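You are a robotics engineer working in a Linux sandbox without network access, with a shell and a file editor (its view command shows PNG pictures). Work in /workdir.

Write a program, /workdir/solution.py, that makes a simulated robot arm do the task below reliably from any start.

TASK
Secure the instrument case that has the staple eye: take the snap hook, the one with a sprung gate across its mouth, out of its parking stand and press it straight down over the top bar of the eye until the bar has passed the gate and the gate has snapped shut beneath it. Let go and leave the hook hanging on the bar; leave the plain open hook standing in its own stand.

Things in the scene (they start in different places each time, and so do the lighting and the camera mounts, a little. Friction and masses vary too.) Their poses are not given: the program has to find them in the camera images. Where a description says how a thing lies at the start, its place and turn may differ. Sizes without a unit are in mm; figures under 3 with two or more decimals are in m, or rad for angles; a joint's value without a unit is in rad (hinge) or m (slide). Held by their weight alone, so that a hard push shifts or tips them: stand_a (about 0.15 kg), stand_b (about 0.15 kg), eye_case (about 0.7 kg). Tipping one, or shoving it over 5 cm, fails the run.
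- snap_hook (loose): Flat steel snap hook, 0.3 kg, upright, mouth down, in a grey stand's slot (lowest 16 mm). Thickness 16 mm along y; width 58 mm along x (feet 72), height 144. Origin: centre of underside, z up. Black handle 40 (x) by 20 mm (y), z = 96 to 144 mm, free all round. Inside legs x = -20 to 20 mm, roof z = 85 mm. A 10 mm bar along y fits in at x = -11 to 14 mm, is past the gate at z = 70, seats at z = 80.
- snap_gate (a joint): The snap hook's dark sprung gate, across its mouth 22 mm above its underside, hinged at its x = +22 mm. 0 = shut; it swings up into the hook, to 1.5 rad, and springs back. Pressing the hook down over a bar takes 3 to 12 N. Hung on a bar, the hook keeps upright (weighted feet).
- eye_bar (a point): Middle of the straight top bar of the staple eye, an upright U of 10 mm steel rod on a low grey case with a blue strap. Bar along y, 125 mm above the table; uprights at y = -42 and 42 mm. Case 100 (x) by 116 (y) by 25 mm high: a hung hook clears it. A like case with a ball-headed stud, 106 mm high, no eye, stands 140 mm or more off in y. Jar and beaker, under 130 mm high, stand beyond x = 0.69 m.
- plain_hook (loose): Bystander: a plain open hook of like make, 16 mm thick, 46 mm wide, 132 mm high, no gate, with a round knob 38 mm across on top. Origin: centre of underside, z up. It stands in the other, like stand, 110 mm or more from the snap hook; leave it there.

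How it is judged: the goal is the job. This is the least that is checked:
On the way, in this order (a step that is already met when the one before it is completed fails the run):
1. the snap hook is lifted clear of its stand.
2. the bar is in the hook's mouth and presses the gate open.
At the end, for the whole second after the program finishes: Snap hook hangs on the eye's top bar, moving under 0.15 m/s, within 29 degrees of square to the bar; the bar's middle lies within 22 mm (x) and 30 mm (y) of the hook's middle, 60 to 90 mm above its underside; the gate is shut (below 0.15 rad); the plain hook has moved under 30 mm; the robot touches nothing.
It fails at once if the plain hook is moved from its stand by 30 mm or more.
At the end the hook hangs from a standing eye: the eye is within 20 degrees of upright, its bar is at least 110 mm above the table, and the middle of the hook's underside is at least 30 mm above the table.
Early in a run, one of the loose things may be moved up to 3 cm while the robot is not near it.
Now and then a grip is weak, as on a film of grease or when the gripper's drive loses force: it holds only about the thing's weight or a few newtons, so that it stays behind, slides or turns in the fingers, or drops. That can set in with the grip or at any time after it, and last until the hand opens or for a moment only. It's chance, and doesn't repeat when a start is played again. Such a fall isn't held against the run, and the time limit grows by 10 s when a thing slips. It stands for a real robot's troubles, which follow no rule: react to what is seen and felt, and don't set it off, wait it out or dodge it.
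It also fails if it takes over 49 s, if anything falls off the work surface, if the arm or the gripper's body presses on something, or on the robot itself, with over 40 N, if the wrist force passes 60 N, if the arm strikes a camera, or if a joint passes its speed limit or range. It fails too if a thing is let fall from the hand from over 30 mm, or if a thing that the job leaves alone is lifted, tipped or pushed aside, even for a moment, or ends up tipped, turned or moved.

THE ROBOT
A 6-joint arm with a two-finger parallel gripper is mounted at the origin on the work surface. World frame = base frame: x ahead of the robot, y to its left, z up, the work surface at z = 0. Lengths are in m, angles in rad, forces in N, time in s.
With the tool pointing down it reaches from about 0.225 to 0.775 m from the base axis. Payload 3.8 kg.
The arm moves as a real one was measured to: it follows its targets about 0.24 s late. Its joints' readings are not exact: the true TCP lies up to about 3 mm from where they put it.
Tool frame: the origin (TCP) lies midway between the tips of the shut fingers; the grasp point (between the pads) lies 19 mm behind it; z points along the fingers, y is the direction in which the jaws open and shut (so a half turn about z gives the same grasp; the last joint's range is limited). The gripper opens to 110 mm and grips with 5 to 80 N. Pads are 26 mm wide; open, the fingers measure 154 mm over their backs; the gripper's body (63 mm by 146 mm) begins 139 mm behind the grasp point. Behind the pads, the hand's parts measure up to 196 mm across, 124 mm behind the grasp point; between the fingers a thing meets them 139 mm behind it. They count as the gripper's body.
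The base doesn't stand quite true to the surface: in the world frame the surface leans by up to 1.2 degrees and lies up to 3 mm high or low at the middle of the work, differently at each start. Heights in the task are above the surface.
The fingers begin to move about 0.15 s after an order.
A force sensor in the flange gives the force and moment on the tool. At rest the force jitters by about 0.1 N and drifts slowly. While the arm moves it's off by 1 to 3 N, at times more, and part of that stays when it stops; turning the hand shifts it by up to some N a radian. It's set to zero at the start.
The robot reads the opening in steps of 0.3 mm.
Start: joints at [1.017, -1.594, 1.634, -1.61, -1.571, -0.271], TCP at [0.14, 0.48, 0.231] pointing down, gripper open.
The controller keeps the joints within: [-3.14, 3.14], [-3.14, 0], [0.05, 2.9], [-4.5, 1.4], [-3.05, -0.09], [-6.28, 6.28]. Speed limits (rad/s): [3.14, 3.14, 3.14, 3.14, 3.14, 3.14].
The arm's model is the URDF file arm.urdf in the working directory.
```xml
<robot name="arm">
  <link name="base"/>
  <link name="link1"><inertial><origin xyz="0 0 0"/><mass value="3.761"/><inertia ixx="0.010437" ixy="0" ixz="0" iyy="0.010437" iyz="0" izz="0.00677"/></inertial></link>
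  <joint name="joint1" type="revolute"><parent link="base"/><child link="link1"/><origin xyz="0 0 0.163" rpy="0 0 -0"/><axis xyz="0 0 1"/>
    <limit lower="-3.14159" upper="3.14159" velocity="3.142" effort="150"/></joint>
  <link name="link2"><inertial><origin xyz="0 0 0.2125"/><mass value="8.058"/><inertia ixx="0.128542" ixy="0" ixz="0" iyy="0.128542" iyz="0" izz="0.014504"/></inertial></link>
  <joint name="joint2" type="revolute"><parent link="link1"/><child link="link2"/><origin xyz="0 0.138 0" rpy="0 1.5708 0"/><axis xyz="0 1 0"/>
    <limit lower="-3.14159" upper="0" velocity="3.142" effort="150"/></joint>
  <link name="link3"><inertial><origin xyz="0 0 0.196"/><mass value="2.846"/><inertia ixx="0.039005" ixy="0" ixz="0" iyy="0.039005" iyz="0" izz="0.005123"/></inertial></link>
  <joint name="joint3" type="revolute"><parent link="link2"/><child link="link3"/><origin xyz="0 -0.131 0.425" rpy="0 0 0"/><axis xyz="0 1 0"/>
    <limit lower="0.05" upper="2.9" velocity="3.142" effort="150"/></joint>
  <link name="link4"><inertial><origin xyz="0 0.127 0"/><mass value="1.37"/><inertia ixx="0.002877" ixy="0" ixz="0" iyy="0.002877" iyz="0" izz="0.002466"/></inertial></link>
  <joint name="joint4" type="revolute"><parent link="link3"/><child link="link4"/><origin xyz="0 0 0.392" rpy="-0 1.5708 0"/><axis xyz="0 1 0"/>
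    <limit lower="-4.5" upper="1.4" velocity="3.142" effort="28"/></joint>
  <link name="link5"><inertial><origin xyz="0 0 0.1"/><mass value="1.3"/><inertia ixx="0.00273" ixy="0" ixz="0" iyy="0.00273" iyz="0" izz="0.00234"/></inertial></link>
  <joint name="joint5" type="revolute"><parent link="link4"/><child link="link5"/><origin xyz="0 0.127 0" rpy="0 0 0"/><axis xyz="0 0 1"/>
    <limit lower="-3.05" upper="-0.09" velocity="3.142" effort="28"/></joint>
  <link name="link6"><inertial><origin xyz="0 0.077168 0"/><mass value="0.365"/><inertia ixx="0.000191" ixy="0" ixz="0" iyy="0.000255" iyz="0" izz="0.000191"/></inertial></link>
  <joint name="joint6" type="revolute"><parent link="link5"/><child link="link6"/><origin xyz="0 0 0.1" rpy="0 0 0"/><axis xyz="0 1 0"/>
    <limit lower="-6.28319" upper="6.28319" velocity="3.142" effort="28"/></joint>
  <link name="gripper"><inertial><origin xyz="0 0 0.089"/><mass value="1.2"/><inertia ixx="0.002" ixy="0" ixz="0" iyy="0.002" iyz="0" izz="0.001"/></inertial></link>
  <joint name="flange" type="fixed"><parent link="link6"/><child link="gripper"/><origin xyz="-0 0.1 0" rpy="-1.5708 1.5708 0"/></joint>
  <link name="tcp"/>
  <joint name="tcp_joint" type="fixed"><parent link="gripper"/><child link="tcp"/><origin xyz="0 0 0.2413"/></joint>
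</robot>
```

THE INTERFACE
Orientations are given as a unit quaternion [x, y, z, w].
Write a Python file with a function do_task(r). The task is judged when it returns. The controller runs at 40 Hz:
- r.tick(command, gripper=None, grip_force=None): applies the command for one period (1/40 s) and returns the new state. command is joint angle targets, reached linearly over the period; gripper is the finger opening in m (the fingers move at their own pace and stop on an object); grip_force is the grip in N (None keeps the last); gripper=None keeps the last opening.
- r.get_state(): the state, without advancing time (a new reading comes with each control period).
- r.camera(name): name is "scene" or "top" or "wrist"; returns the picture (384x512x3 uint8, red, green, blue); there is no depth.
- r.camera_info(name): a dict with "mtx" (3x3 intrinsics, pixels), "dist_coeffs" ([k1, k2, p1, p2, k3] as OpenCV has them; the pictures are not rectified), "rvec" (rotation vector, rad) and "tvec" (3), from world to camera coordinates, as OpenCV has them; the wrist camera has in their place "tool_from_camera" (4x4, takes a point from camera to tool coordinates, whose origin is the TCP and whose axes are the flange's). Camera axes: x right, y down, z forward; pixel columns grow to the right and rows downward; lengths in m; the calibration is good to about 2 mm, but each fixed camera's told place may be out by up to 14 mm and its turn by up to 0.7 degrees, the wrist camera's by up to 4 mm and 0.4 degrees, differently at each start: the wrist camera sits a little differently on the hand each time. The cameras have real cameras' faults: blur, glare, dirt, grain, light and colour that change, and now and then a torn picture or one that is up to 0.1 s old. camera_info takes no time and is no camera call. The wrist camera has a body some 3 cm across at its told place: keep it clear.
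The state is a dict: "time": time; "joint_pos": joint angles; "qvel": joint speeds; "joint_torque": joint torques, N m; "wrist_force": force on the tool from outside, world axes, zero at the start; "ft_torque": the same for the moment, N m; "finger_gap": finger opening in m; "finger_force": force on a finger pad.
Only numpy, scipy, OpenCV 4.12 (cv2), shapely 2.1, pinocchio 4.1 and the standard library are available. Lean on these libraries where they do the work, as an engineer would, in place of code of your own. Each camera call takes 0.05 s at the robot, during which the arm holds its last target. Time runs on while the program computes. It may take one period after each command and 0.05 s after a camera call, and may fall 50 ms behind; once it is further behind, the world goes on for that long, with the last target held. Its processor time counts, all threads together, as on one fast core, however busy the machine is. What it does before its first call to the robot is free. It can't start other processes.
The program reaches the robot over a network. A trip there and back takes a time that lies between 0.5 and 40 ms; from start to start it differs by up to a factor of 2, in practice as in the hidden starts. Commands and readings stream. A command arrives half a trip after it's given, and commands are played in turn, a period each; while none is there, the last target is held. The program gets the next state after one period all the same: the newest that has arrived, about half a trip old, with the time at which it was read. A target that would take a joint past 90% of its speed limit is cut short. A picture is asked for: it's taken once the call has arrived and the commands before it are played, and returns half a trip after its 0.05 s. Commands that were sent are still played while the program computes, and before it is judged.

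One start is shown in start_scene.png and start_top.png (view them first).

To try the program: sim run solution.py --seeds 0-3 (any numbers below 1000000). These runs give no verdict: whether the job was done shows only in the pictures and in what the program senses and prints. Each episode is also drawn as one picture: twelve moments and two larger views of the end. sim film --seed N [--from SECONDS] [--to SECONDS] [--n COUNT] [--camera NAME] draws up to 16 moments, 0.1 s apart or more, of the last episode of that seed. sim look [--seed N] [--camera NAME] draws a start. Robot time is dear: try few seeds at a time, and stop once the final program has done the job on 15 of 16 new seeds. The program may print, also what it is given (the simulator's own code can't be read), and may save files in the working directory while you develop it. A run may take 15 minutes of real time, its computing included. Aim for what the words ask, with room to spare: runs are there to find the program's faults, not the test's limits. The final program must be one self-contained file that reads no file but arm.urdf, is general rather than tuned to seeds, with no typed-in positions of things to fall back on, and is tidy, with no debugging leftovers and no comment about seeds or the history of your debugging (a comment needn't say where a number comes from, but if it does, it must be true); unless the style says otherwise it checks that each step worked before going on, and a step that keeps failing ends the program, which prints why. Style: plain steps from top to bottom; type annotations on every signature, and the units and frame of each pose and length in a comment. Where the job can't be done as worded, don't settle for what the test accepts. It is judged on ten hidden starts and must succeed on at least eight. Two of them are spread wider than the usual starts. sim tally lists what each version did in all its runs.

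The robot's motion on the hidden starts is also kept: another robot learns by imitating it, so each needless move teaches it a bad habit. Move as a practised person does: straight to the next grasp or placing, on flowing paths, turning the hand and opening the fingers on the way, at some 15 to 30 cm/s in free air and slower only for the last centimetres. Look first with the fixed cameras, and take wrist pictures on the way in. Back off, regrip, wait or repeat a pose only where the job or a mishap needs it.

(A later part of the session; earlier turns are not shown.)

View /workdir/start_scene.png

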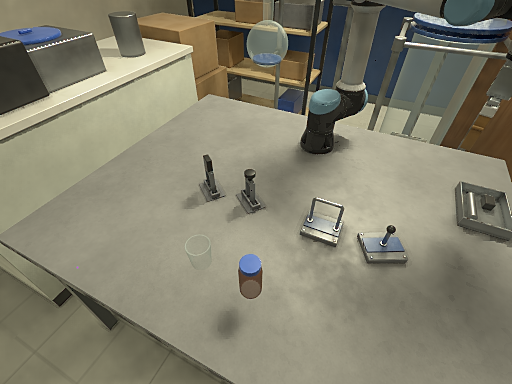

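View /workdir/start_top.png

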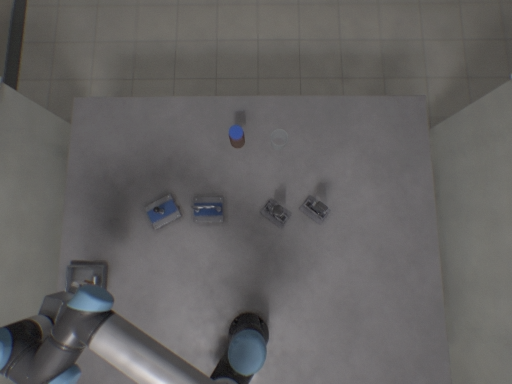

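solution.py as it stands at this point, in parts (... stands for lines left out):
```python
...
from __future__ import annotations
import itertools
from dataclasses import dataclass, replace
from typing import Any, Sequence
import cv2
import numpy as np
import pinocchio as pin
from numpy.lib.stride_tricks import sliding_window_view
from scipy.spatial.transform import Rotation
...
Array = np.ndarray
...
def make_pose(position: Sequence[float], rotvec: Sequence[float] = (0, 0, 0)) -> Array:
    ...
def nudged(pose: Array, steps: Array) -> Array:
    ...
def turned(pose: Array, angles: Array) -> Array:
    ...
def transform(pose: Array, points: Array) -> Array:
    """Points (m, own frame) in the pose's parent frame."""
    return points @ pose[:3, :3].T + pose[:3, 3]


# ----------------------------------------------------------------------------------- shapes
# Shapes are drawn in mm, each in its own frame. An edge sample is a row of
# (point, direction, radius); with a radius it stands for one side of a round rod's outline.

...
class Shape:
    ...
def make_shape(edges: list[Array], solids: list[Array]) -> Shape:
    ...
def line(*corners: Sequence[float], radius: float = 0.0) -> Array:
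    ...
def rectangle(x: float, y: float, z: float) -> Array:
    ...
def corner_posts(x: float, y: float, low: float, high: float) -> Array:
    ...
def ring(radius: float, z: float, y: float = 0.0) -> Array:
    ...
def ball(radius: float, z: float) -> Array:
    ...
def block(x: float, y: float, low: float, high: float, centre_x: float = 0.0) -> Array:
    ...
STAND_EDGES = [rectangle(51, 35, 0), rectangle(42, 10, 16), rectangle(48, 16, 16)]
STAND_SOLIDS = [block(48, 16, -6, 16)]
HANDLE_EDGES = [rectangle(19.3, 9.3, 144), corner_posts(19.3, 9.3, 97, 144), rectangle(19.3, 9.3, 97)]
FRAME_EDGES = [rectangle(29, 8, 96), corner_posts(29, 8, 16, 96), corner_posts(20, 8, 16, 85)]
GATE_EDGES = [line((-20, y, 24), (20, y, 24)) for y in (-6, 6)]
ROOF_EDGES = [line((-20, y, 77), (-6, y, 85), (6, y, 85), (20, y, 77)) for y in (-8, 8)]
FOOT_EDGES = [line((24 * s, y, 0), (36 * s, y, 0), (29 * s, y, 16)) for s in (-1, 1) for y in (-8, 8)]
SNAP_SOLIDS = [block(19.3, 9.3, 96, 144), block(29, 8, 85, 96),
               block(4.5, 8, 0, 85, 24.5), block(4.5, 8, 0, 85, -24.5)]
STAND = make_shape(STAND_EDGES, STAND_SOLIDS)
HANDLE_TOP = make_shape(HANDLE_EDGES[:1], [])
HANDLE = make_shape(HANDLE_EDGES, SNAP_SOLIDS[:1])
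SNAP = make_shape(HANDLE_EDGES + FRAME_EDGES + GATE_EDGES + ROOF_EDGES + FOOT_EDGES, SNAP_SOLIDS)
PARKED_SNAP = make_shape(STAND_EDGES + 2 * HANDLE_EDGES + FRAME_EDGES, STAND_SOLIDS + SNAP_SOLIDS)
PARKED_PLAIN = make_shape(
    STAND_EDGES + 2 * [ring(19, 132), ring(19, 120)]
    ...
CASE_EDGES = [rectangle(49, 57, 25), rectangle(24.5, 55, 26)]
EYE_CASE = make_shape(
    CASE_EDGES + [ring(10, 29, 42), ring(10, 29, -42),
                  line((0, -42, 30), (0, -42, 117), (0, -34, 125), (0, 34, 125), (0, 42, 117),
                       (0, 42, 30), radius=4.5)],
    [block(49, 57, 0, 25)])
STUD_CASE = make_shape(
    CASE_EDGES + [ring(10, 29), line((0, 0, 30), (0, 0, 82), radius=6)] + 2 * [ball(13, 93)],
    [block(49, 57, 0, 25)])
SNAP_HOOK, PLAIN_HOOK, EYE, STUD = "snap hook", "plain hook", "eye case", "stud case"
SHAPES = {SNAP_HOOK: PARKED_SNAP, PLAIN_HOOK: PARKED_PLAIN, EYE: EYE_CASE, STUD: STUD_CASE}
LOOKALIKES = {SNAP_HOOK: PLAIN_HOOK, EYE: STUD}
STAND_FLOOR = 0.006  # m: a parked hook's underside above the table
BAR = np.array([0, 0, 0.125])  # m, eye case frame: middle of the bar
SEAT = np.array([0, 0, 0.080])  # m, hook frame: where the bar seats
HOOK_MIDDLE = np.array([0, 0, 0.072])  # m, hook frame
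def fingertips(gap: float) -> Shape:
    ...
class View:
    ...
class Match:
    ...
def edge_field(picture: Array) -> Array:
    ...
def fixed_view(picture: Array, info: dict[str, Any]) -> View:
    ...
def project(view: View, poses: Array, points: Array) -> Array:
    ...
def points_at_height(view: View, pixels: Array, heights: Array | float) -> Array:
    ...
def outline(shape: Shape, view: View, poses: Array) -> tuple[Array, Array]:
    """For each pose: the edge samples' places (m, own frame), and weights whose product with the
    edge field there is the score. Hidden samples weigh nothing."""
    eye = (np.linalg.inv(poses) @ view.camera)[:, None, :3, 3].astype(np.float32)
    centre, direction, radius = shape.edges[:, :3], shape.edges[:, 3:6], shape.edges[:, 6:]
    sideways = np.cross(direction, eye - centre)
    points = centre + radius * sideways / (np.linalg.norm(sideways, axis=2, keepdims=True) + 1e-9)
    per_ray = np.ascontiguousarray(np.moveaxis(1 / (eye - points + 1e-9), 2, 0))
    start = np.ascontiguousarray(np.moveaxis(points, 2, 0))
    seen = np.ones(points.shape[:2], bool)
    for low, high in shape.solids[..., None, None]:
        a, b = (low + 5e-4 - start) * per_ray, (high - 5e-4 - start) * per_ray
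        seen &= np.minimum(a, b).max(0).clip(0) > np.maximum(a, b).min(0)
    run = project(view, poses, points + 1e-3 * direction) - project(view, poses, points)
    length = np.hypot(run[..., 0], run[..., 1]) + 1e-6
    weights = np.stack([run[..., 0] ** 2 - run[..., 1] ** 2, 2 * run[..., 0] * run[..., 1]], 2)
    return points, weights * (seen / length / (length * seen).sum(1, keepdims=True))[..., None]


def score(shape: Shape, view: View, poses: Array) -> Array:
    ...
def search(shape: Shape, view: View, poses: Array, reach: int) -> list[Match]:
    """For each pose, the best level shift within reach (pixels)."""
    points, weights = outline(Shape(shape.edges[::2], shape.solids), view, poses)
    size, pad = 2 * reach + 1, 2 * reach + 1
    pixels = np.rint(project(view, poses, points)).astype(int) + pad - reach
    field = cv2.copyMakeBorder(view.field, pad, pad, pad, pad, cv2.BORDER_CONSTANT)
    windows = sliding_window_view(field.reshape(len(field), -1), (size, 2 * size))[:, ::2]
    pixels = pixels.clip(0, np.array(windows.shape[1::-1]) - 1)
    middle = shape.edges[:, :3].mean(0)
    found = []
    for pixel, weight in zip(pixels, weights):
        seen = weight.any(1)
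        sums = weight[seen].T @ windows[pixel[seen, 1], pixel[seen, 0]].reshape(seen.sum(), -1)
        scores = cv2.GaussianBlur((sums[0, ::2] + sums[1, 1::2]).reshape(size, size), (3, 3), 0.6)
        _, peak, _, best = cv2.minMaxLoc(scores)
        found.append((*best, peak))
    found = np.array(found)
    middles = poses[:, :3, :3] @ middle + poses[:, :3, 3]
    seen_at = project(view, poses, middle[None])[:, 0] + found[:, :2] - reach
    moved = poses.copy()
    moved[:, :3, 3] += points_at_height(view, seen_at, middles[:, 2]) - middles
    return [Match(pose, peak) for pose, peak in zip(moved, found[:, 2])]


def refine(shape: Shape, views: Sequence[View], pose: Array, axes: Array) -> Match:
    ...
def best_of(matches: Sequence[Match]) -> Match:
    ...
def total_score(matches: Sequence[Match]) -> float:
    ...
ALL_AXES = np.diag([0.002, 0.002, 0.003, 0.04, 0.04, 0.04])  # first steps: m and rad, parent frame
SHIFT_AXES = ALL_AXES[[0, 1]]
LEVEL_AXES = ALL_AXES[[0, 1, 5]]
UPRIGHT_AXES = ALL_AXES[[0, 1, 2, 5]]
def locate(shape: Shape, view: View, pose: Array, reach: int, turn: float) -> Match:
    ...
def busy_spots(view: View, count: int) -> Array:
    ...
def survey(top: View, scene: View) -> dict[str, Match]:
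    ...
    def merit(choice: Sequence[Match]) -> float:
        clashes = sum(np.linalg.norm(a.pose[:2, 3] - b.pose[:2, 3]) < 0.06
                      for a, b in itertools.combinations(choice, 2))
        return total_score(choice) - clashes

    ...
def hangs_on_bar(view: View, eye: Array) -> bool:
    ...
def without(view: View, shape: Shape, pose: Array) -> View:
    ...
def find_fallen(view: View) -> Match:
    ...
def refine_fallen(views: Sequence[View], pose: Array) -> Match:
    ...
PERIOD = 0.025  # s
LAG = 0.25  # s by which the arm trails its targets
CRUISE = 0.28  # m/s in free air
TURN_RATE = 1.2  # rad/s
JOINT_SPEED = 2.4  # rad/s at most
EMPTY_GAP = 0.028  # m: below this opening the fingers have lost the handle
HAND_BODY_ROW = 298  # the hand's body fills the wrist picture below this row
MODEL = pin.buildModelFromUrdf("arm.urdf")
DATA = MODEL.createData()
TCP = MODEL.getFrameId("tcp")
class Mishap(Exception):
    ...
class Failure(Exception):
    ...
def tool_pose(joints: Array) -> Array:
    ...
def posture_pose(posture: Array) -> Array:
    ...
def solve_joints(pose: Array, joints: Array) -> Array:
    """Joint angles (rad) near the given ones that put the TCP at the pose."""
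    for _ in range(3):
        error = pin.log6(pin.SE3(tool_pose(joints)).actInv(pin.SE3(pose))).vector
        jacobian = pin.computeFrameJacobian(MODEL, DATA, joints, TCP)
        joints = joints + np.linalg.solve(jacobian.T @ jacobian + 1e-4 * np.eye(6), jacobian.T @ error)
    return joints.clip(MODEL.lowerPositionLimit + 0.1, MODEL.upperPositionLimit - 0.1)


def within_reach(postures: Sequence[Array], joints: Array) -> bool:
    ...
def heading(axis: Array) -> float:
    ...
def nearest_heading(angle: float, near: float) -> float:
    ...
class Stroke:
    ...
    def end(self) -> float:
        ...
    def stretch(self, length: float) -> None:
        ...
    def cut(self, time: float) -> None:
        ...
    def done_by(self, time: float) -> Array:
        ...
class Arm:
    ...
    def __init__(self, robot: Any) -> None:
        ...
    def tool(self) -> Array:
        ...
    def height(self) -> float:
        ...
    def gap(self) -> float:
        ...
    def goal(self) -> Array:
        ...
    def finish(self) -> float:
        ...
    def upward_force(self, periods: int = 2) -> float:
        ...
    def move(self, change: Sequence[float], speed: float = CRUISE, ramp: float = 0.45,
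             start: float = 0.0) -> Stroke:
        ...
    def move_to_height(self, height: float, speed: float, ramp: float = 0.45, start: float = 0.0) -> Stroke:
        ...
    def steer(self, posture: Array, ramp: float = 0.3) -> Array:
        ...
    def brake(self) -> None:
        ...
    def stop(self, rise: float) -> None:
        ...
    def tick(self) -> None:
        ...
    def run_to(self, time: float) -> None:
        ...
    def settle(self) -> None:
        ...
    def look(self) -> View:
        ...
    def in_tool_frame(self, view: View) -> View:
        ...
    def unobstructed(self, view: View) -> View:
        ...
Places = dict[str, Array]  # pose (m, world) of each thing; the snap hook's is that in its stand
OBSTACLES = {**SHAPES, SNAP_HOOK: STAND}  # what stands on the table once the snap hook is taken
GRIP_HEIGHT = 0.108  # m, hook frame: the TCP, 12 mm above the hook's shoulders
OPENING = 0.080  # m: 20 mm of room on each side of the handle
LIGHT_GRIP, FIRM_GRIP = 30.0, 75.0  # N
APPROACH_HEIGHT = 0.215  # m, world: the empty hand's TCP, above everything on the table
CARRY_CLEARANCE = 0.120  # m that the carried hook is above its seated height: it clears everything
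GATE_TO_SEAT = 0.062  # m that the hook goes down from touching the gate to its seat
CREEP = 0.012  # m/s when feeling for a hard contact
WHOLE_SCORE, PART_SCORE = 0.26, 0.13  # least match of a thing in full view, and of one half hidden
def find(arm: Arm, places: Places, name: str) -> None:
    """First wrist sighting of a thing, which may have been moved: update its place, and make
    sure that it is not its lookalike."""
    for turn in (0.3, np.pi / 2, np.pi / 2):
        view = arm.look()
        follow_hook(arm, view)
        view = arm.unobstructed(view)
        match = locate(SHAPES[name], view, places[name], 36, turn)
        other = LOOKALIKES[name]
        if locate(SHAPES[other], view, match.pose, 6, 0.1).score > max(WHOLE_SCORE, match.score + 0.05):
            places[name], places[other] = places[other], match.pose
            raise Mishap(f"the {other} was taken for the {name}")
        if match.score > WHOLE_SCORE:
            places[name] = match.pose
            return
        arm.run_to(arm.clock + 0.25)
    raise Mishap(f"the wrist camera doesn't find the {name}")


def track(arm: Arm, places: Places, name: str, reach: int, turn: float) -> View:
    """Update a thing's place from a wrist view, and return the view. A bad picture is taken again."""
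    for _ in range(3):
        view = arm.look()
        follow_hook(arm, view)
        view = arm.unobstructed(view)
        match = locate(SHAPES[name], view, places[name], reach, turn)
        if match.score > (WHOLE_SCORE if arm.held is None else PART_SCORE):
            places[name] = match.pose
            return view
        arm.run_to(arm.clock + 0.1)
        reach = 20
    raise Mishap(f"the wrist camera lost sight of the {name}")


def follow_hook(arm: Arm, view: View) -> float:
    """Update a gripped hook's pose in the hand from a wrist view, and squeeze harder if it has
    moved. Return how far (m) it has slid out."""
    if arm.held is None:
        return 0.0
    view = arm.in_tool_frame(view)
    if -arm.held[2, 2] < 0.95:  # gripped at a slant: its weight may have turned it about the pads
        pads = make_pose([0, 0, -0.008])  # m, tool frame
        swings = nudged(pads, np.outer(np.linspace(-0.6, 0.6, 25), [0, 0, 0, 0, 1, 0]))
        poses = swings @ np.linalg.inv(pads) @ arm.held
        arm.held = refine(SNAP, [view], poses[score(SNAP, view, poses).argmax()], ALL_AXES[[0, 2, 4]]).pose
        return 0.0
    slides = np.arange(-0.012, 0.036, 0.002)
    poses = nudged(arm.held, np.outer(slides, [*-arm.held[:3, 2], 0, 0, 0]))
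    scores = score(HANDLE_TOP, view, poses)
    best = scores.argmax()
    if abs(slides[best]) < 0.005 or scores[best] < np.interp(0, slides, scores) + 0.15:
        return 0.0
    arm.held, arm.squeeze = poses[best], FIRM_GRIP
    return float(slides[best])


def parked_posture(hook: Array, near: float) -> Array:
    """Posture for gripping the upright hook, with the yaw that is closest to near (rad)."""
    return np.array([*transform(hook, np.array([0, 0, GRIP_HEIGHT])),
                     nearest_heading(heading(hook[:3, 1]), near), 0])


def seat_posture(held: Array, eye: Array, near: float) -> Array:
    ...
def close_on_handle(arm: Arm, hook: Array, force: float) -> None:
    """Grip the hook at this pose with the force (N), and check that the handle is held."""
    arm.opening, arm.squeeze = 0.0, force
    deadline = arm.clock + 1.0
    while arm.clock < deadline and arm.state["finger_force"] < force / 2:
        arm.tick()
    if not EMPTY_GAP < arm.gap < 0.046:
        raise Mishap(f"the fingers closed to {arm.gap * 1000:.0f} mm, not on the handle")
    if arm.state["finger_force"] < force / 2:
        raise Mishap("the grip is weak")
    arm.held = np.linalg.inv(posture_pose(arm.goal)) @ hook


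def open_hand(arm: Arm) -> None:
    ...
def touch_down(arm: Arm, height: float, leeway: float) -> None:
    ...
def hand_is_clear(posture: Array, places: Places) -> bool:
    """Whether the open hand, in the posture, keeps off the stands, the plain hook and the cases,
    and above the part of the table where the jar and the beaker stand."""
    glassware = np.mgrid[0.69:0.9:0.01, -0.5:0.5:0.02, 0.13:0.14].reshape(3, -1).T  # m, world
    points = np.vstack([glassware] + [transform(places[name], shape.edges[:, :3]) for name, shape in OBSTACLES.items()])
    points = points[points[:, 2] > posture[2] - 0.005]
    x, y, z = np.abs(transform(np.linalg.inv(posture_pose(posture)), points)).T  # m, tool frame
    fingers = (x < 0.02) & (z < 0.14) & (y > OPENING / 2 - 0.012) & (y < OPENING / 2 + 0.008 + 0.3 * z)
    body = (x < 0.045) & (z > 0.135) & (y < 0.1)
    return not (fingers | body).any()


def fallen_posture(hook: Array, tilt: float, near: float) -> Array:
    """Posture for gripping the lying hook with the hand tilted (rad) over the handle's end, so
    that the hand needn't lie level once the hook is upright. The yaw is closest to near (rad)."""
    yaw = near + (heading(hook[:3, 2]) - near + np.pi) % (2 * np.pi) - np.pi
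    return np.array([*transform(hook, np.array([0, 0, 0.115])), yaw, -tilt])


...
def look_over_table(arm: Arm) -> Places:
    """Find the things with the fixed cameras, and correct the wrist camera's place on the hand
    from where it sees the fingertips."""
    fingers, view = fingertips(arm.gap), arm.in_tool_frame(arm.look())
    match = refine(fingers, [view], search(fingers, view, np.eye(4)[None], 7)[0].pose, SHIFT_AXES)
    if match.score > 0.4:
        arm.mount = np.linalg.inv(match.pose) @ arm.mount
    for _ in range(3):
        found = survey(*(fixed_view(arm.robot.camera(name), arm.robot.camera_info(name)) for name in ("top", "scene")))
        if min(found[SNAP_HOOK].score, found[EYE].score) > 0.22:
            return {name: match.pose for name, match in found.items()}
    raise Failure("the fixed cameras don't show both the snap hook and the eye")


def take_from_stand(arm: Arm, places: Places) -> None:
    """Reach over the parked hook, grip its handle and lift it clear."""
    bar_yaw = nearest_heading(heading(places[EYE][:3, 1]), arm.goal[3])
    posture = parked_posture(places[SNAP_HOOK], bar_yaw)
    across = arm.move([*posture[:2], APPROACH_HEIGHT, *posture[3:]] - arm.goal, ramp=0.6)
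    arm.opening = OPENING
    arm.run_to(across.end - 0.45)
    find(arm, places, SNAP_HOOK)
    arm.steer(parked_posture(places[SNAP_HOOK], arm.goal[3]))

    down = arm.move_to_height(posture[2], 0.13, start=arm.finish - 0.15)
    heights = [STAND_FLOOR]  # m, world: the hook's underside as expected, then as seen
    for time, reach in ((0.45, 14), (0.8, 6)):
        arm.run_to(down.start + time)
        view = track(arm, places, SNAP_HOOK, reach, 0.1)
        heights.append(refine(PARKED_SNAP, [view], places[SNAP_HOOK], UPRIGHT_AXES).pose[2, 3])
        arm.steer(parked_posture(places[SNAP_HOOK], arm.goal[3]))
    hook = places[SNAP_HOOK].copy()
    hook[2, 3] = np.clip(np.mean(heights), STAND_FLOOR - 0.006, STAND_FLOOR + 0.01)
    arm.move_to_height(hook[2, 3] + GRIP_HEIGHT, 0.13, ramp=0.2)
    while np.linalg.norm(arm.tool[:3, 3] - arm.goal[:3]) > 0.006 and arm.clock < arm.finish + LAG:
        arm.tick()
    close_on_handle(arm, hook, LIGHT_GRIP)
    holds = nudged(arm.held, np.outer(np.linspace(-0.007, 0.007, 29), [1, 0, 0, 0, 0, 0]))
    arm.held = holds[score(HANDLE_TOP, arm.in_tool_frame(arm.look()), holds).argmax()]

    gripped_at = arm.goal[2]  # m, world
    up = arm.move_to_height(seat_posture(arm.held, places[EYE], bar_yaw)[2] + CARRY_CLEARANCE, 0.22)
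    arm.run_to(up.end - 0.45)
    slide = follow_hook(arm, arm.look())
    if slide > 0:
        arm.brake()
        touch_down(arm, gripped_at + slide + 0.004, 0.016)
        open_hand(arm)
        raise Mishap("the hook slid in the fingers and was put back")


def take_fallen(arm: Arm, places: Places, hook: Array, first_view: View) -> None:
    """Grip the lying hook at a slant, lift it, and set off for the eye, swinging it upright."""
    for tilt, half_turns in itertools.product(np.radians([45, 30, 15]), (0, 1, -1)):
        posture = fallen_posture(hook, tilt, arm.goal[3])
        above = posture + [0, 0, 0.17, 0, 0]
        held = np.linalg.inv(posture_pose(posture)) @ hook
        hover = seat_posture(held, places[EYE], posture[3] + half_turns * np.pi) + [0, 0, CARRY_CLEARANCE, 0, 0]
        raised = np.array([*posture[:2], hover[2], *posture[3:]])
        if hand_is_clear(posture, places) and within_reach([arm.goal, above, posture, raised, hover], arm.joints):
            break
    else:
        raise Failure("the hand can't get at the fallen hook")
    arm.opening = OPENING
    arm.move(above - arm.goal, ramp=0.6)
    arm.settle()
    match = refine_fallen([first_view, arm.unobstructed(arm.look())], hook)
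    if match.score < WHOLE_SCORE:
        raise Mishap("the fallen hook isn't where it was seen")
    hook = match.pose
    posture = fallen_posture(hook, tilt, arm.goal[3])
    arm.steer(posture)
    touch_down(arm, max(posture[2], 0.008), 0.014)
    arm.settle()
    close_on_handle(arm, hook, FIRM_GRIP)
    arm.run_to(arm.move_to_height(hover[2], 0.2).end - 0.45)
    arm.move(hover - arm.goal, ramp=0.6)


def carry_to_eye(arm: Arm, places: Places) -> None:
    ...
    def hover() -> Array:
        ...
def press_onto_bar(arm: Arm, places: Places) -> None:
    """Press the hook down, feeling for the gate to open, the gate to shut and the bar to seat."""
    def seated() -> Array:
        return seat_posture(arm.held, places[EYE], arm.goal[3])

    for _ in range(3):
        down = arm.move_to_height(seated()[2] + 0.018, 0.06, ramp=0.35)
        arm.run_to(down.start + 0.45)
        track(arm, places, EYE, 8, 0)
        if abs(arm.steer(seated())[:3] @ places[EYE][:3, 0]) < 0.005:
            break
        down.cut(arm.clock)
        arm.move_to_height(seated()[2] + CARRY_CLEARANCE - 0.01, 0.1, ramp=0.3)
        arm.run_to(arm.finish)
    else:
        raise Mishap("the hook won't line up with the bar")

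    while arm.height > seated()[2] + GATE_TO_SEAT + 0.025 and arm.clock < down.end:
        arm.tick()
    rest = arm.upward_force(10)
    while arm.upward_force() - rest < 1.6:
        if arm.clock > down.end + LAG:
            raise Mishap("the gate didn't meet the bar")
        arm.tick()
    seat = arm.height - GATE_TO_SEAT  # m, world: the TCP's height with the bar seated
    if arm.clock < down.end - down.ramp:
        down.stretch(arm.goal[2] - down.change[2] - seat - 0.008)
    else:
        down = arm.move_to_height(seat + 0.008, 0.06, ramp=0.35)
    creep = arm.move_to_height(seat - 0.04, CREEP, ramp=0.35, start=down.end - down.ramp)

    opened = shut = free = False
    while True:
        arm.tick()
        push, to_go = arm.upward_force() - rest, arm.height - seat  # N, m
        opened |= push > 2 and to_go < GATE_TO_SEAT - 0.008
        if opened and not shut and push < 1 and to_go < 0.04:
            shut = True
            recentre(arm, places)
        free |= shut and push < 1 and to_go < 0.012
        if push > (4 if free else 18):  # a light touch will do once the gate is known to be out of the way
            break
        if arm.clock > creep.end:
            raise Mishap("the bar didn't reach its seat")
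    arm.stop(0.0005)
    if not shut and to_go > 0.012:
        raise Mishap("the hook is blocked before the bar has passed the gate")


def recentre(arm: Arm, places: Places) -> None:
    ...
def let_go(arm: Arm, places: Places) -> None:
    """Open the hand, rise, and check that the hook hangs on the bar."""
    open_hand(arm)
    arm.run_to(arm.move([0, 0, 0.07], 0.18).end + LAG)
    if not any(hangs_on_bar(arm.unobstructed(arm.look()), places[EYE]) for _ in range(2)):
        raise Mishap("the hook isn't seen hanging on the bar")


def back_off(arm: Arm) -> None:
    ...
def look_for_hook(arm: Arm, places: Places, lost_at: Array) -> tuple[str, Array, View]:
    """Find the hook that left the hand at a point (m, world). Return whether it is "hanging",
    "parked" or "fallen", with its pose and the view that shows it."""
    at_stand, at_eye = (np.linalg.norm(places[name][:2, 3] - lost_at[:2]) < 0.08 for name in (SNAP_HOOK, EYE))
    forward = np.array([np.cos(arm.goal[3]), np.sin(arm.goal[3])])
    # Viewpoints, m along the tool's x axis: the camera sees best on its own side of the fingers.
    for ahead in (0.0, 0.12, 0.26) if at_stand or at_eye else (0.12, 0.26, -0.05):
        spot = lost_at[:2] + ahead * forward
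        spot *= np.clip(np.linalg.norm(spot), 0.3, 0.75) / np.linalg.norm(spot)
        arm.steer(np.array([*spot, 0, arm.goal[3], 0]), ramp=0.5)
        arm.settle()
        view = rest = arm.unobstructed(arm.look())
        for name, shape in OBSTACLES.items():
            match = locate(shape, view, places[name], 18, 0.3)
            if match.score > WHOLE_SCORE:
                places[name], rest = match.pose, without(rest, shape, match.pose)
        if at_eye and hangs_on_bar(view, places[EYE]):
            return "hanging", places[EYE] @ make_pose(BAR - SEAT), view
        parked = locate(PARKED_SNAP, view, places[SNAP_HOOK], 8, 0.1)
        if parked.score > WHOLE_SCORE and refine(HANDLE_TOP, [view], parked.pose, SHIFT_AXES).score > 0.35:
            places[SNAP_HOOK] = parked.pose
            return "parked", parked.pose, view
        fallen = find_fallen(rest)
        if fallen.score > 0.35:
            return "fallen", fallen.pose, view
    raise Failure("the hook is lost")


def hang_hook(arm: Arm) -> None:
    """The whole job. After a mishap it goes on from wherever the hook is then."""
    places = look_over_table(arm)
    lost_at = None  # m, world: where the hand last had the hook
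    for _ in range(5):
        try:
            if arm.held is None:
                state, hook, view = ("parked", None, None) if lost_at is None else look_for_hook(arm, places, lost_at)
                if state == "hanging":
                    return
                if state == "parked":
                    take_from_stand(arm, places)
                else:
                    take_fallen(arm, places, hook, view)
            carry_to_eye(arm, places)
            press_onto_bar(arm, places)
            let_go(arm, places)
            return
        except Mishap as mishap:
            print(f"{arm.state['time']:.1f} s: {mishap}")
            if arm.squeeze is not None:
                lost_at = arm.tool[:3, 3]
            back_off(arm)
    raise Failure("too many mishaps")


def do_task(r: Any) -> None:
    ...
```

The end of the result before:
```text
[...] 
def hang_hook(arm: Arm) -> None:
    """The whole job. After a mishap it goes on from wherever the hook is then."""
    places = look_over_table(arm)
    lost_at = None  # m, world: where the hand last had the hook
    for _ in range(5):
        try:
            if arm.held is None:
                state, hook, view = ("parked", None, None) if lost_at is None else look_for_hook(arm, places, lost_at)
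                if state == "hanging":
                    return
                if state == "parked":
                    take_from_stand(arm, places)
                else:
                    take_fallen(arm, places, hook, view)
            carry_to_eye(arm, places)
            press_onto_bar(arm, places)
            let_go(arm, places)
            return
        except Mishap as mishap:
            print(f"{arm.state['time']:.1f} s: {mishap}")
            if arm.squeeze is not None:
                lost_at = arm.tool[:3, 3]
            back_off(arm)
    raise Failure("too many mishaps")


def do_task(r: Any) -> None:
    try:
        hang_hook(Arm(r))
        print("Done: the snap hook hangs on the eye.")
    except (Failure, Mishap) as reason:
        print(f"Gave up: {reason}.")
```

```bash
cd /workdir; python - <<'E'
s=open('p_task.py').read()
def rep(a,b):
    global s
    assert a in s,a
    s=s.replace(a,b)
a=s.index('    for turn in (0.3, np.pi / 2');b=s.index('        arm.run_to(arm.clock + 0.25)')
s=s[:a]+'''    other = LOOKALIKES[name]
    for turn in (0.3, np.pi / 2, np.pi / 2):
        view = arm.look()
        follow_hook(arm, view)
        view = arm.unobstructed(view)
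        match = locate(SHAPES[name], view, places[name], 36, turn)
        if distance(match.pose, places[name]) < distance(match.pose, places[other]):
            if locate(SHAPES[other], view, match.pose, 6, 0.1).score > max(WHOLE_SCORE, match.score + 0.05):
                places[name], places[other] = places[other], match.pose
                raise Mishap(f"the {other} was taken for the {name}")
            if match.score > WHOLE_SCORE:
                places[name] = match.pose
                return
'''+s[b:]
a=s.index('    lost_at = None');b=s.index('            carry_to_eye(arm, places)')
s=s[:a]+'''    lost_at = None  # the TCP's pose (m, world) at the last mishap, once the hook has been touched
    for attempt in range(5):
        try:
            if attempt > 0:
                back_off(arm)
            if arm.held is None and lost_at is not None:
                where, hook, view = look_for_hook(arm, places, lost_at)
                if where == "hanging":
                    return
                if where == "fallen":
                    take_fallen(arm, places, hook, view)
            if arm.held is None:
                take_from_stand(arm, places)
'''+s[b:]
rep('''                lost_at = arm.tool[:3, 3]
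            back_off(arm)
''','''                lost_at = arm.tool
''')
rep('''Find the hook that left the hand at a point (m, world). Return whether it is "hanging",
    "parked" or "fallen", with its pose and the view that shows it.''','''Find the hook that left the hand at a TCP pose (m, world). Return whether it is "hanging",
    "parked" or "fallen", with its pose (m, world) and the view that shows it.''')
rep("np.linalg.norm(places[name][:2, 3] - lost_at[:2]) < 0.08","distance(places[name], lost_at) < 0.08")
rep("spot = lost_at[:2] + ahead * forward","spot = lost_at[:2, 3] + ahead * forward  # m, world")
rep('''    points = np.vstack([glassware] + [transform(places[name], shape.edges[:, :3]) for name, shape in OBSTACLES.items()])
''','''    things = [transform(places[name], shape.edges[:, :3]) for name, shape in OBSTACLES.items()]
    points = np.vstack([glassware, *things])
''')
rep('''        found = survey(*(fixed_view(arm.robot.camera(name), arm.robot.camera_info(name)) for name in ("top", "scene")))
''','''        top, scene = (fixed_view(arm.robot.camera(name), arm.robot.camera_info(name)) for name in ("top", "scene"))
        found = survey(top, scene)
''')
rep("    slides = np.arange(-0.012, 0.036, 0.002)\n","    slides = np.arange(-0.012, 0.036, 0.002)  # m, down the hook's own z axis\n")
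rep("    holds = nudged(","    # Note where the handle's top sits across the pads (m, tool frame), to notice a slide later.\n    holds = nudged(")
rep("        above = posture + [0, 0, 0.17, 0, 0]\n        held = np.linalg.inv(posture_pose(posture)) @ hook\n","        above = posture + [0, 0, 0.17, 0, 0]  # m, world\n        held = np.linalg.inv(posture_pose(posture)) @ hook  # m, tool frame\n")
rep("    return np.array([*transform(hook, np.array([0, 0, 0.115])), yaw, -tilt])","    tips = np.array([0, 0, 0.115])  # m, hook frame: on the handle, with the slanted pads off the shoulders\n    return np.array([*transform(hook, tips), yaw, -tilt])")
rep("    for _ in range(3):\n        down = arm","    # Start down; the last picture comes while the feet are still above the bar. Lengths: m, world.\n    for _ in range(3):\n        down = arm")
rep("    while arm.height > seated()[2] + GATE","    # The gate's first touch tells how high the bar is; creep over the last 8 mm to the seat.\n    while arm.height > seated()[2] + GATE")
rep("    arm.run_to(arm.move([0, 0, 0.07], 0.18).end + LAG)\n","    up = arm.move([0, 0, 0.07], 0.18)  # m, world: well above the handle\n    arm.run_to(up.end + LAG)\n")
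rep("    hook = places[SNAP_HOOK].copy()\n","    hook = places[SNAP_HOOK].copy()  # m, world\n")
rep('''Grip the hook at this pose with''','''Grip the hook at this pose (m, world) with''')
rep('''Posture for gripping the upright hook, with''','''Posture for gripping the upright hook (m, world), with''')
rep('''Grip the lying hook at a slant, lift it, and set off for the eye, swinging it upright.''','''Grip the lying hook (m, world) at a slant, lift it, and set off for the eye, swinging it upright.''')
open('p_task.py','w').write(s)
s=open('p_vision.py').read()
rep('''in the pose's parent frame."""
    return points @ pose[:3, :3].T + pose[:3, 3]
''','''in the pose's parent frame."""
    return points @ pose[:3, :3].T + pose[:3, 3]


def distance(a: Array, b: Array) -> float:
    """Level distance (m) between two poses in the world frame."""
    return float(np.linalg.norm(a[:2, 3] - b[:2, 3]))
''')
rep('''sum(np.linalg.norm(a.pose[:2, 3] - b.pose[:2, 3]) < 0.06
                      for a, b in''','''sum(distance(a.pose, b.pose) < 0.06 for a, b in''')
rep("size, pad = 2 * reach + 1, 2 * reach + 1","size = pad = 2 * reach + 1")
rep("    eye = (np.linalg.inv(poses) @ view.camera)[:, None, :3, 3].astype(np.float32)","    camera = (np.linalg.inv(poses) @ view.camera)[:, None, :3, 3].astype(np.float32)  # m, own frame")
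rep("eye - centre","camera - centre");rep("(eye - points","(camera - points")
open('p_vision.py','w').write(s)
E
cat p_vision.py p_task.py > solution.py
cat > ends.py <<'E'
import cv2,numpy as np,re,sys
A=[]
for s,p in re.findall(r'seed (\d+) drawn, picture: (\S+)',open(sys.argv[1]).read()):
    im=cv2.imread(p);c=cv2.resize(im[825:975,225:375],None,fx=3,fy=3,interpolation=cv2.INTER_CUBIC);cv2.putText(c,s,(5,25),0,.8,(0,255,255),2);A.append(c)
A+=[A[0]*0]*(-len(A)%4);cv2.imwrite('m1.png',np.vstack([np.hstack(A[i:i+4]) for i in range(0,len(A),4)]))
E
sim run solution.py --seeds 100-107 > f1.txt; sed 's/(forces smoothed.*limit)//' f1.txt | grep -v -e printed: -e drawn; python ends.py f1.txt
```

View /workdir/m1.png

```text
seed 100: ran (14.47 s, 0.25 s of it while the program computed)
  peaks : {'wrist_N': 7.9, 'joint_speed': 0.33}
    Done: the snap hook hangs on the eye.
seed 101: ran (13.4 s, 0.23 s of it while the program computed)
  peaks : {'wrist_N': 12.27, 'joint_speed': 0.4}
    Done: the snap hook hangs on the eye.
seed 102: ran (14.73 s, 0.27 s of it while the program computed)
  peaks : {'wrist_N': 12.37, 'joint_speed': 0.45}
    Done: the snap hook hangs on the eye.
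seed 103: ran (14.99 s, 0.27 s of it while the program computed)
  peaks : {'wrist_N': 12.05, 'joint_speed': 0.42}
    Done: the snap hook hangs on the eye.
seed 104: ran (15.0 s, 0.26 s of it while the program computed)
  peaks : {'wrist_N': 12.87, 'joint_speed': 0.35}
    Done: the snap hook hangs on the eye.
seed 105: ran (15.67 s, 0.25 s of it while the program computed)
  peaks : {'wrist_N': 10.16, 'joint_speed': 0.42}
    Done: the snap hook hangs on the eye.
seed 106: ran (13.68 s, 0.25 s of it while the program computed)
  peaks : {'wrist_N': 9.22, 'joint_speed': 0.39}
    Done: the snap hook hangs on the eye.
seed 107: ran (14.94 s, 0.24 s of it while the program computed)
  peaks : {'wrist_N': 12.03, 'joint_speed': 0.38}
    Done: the snap hook hangs on the eye.
8 run
```

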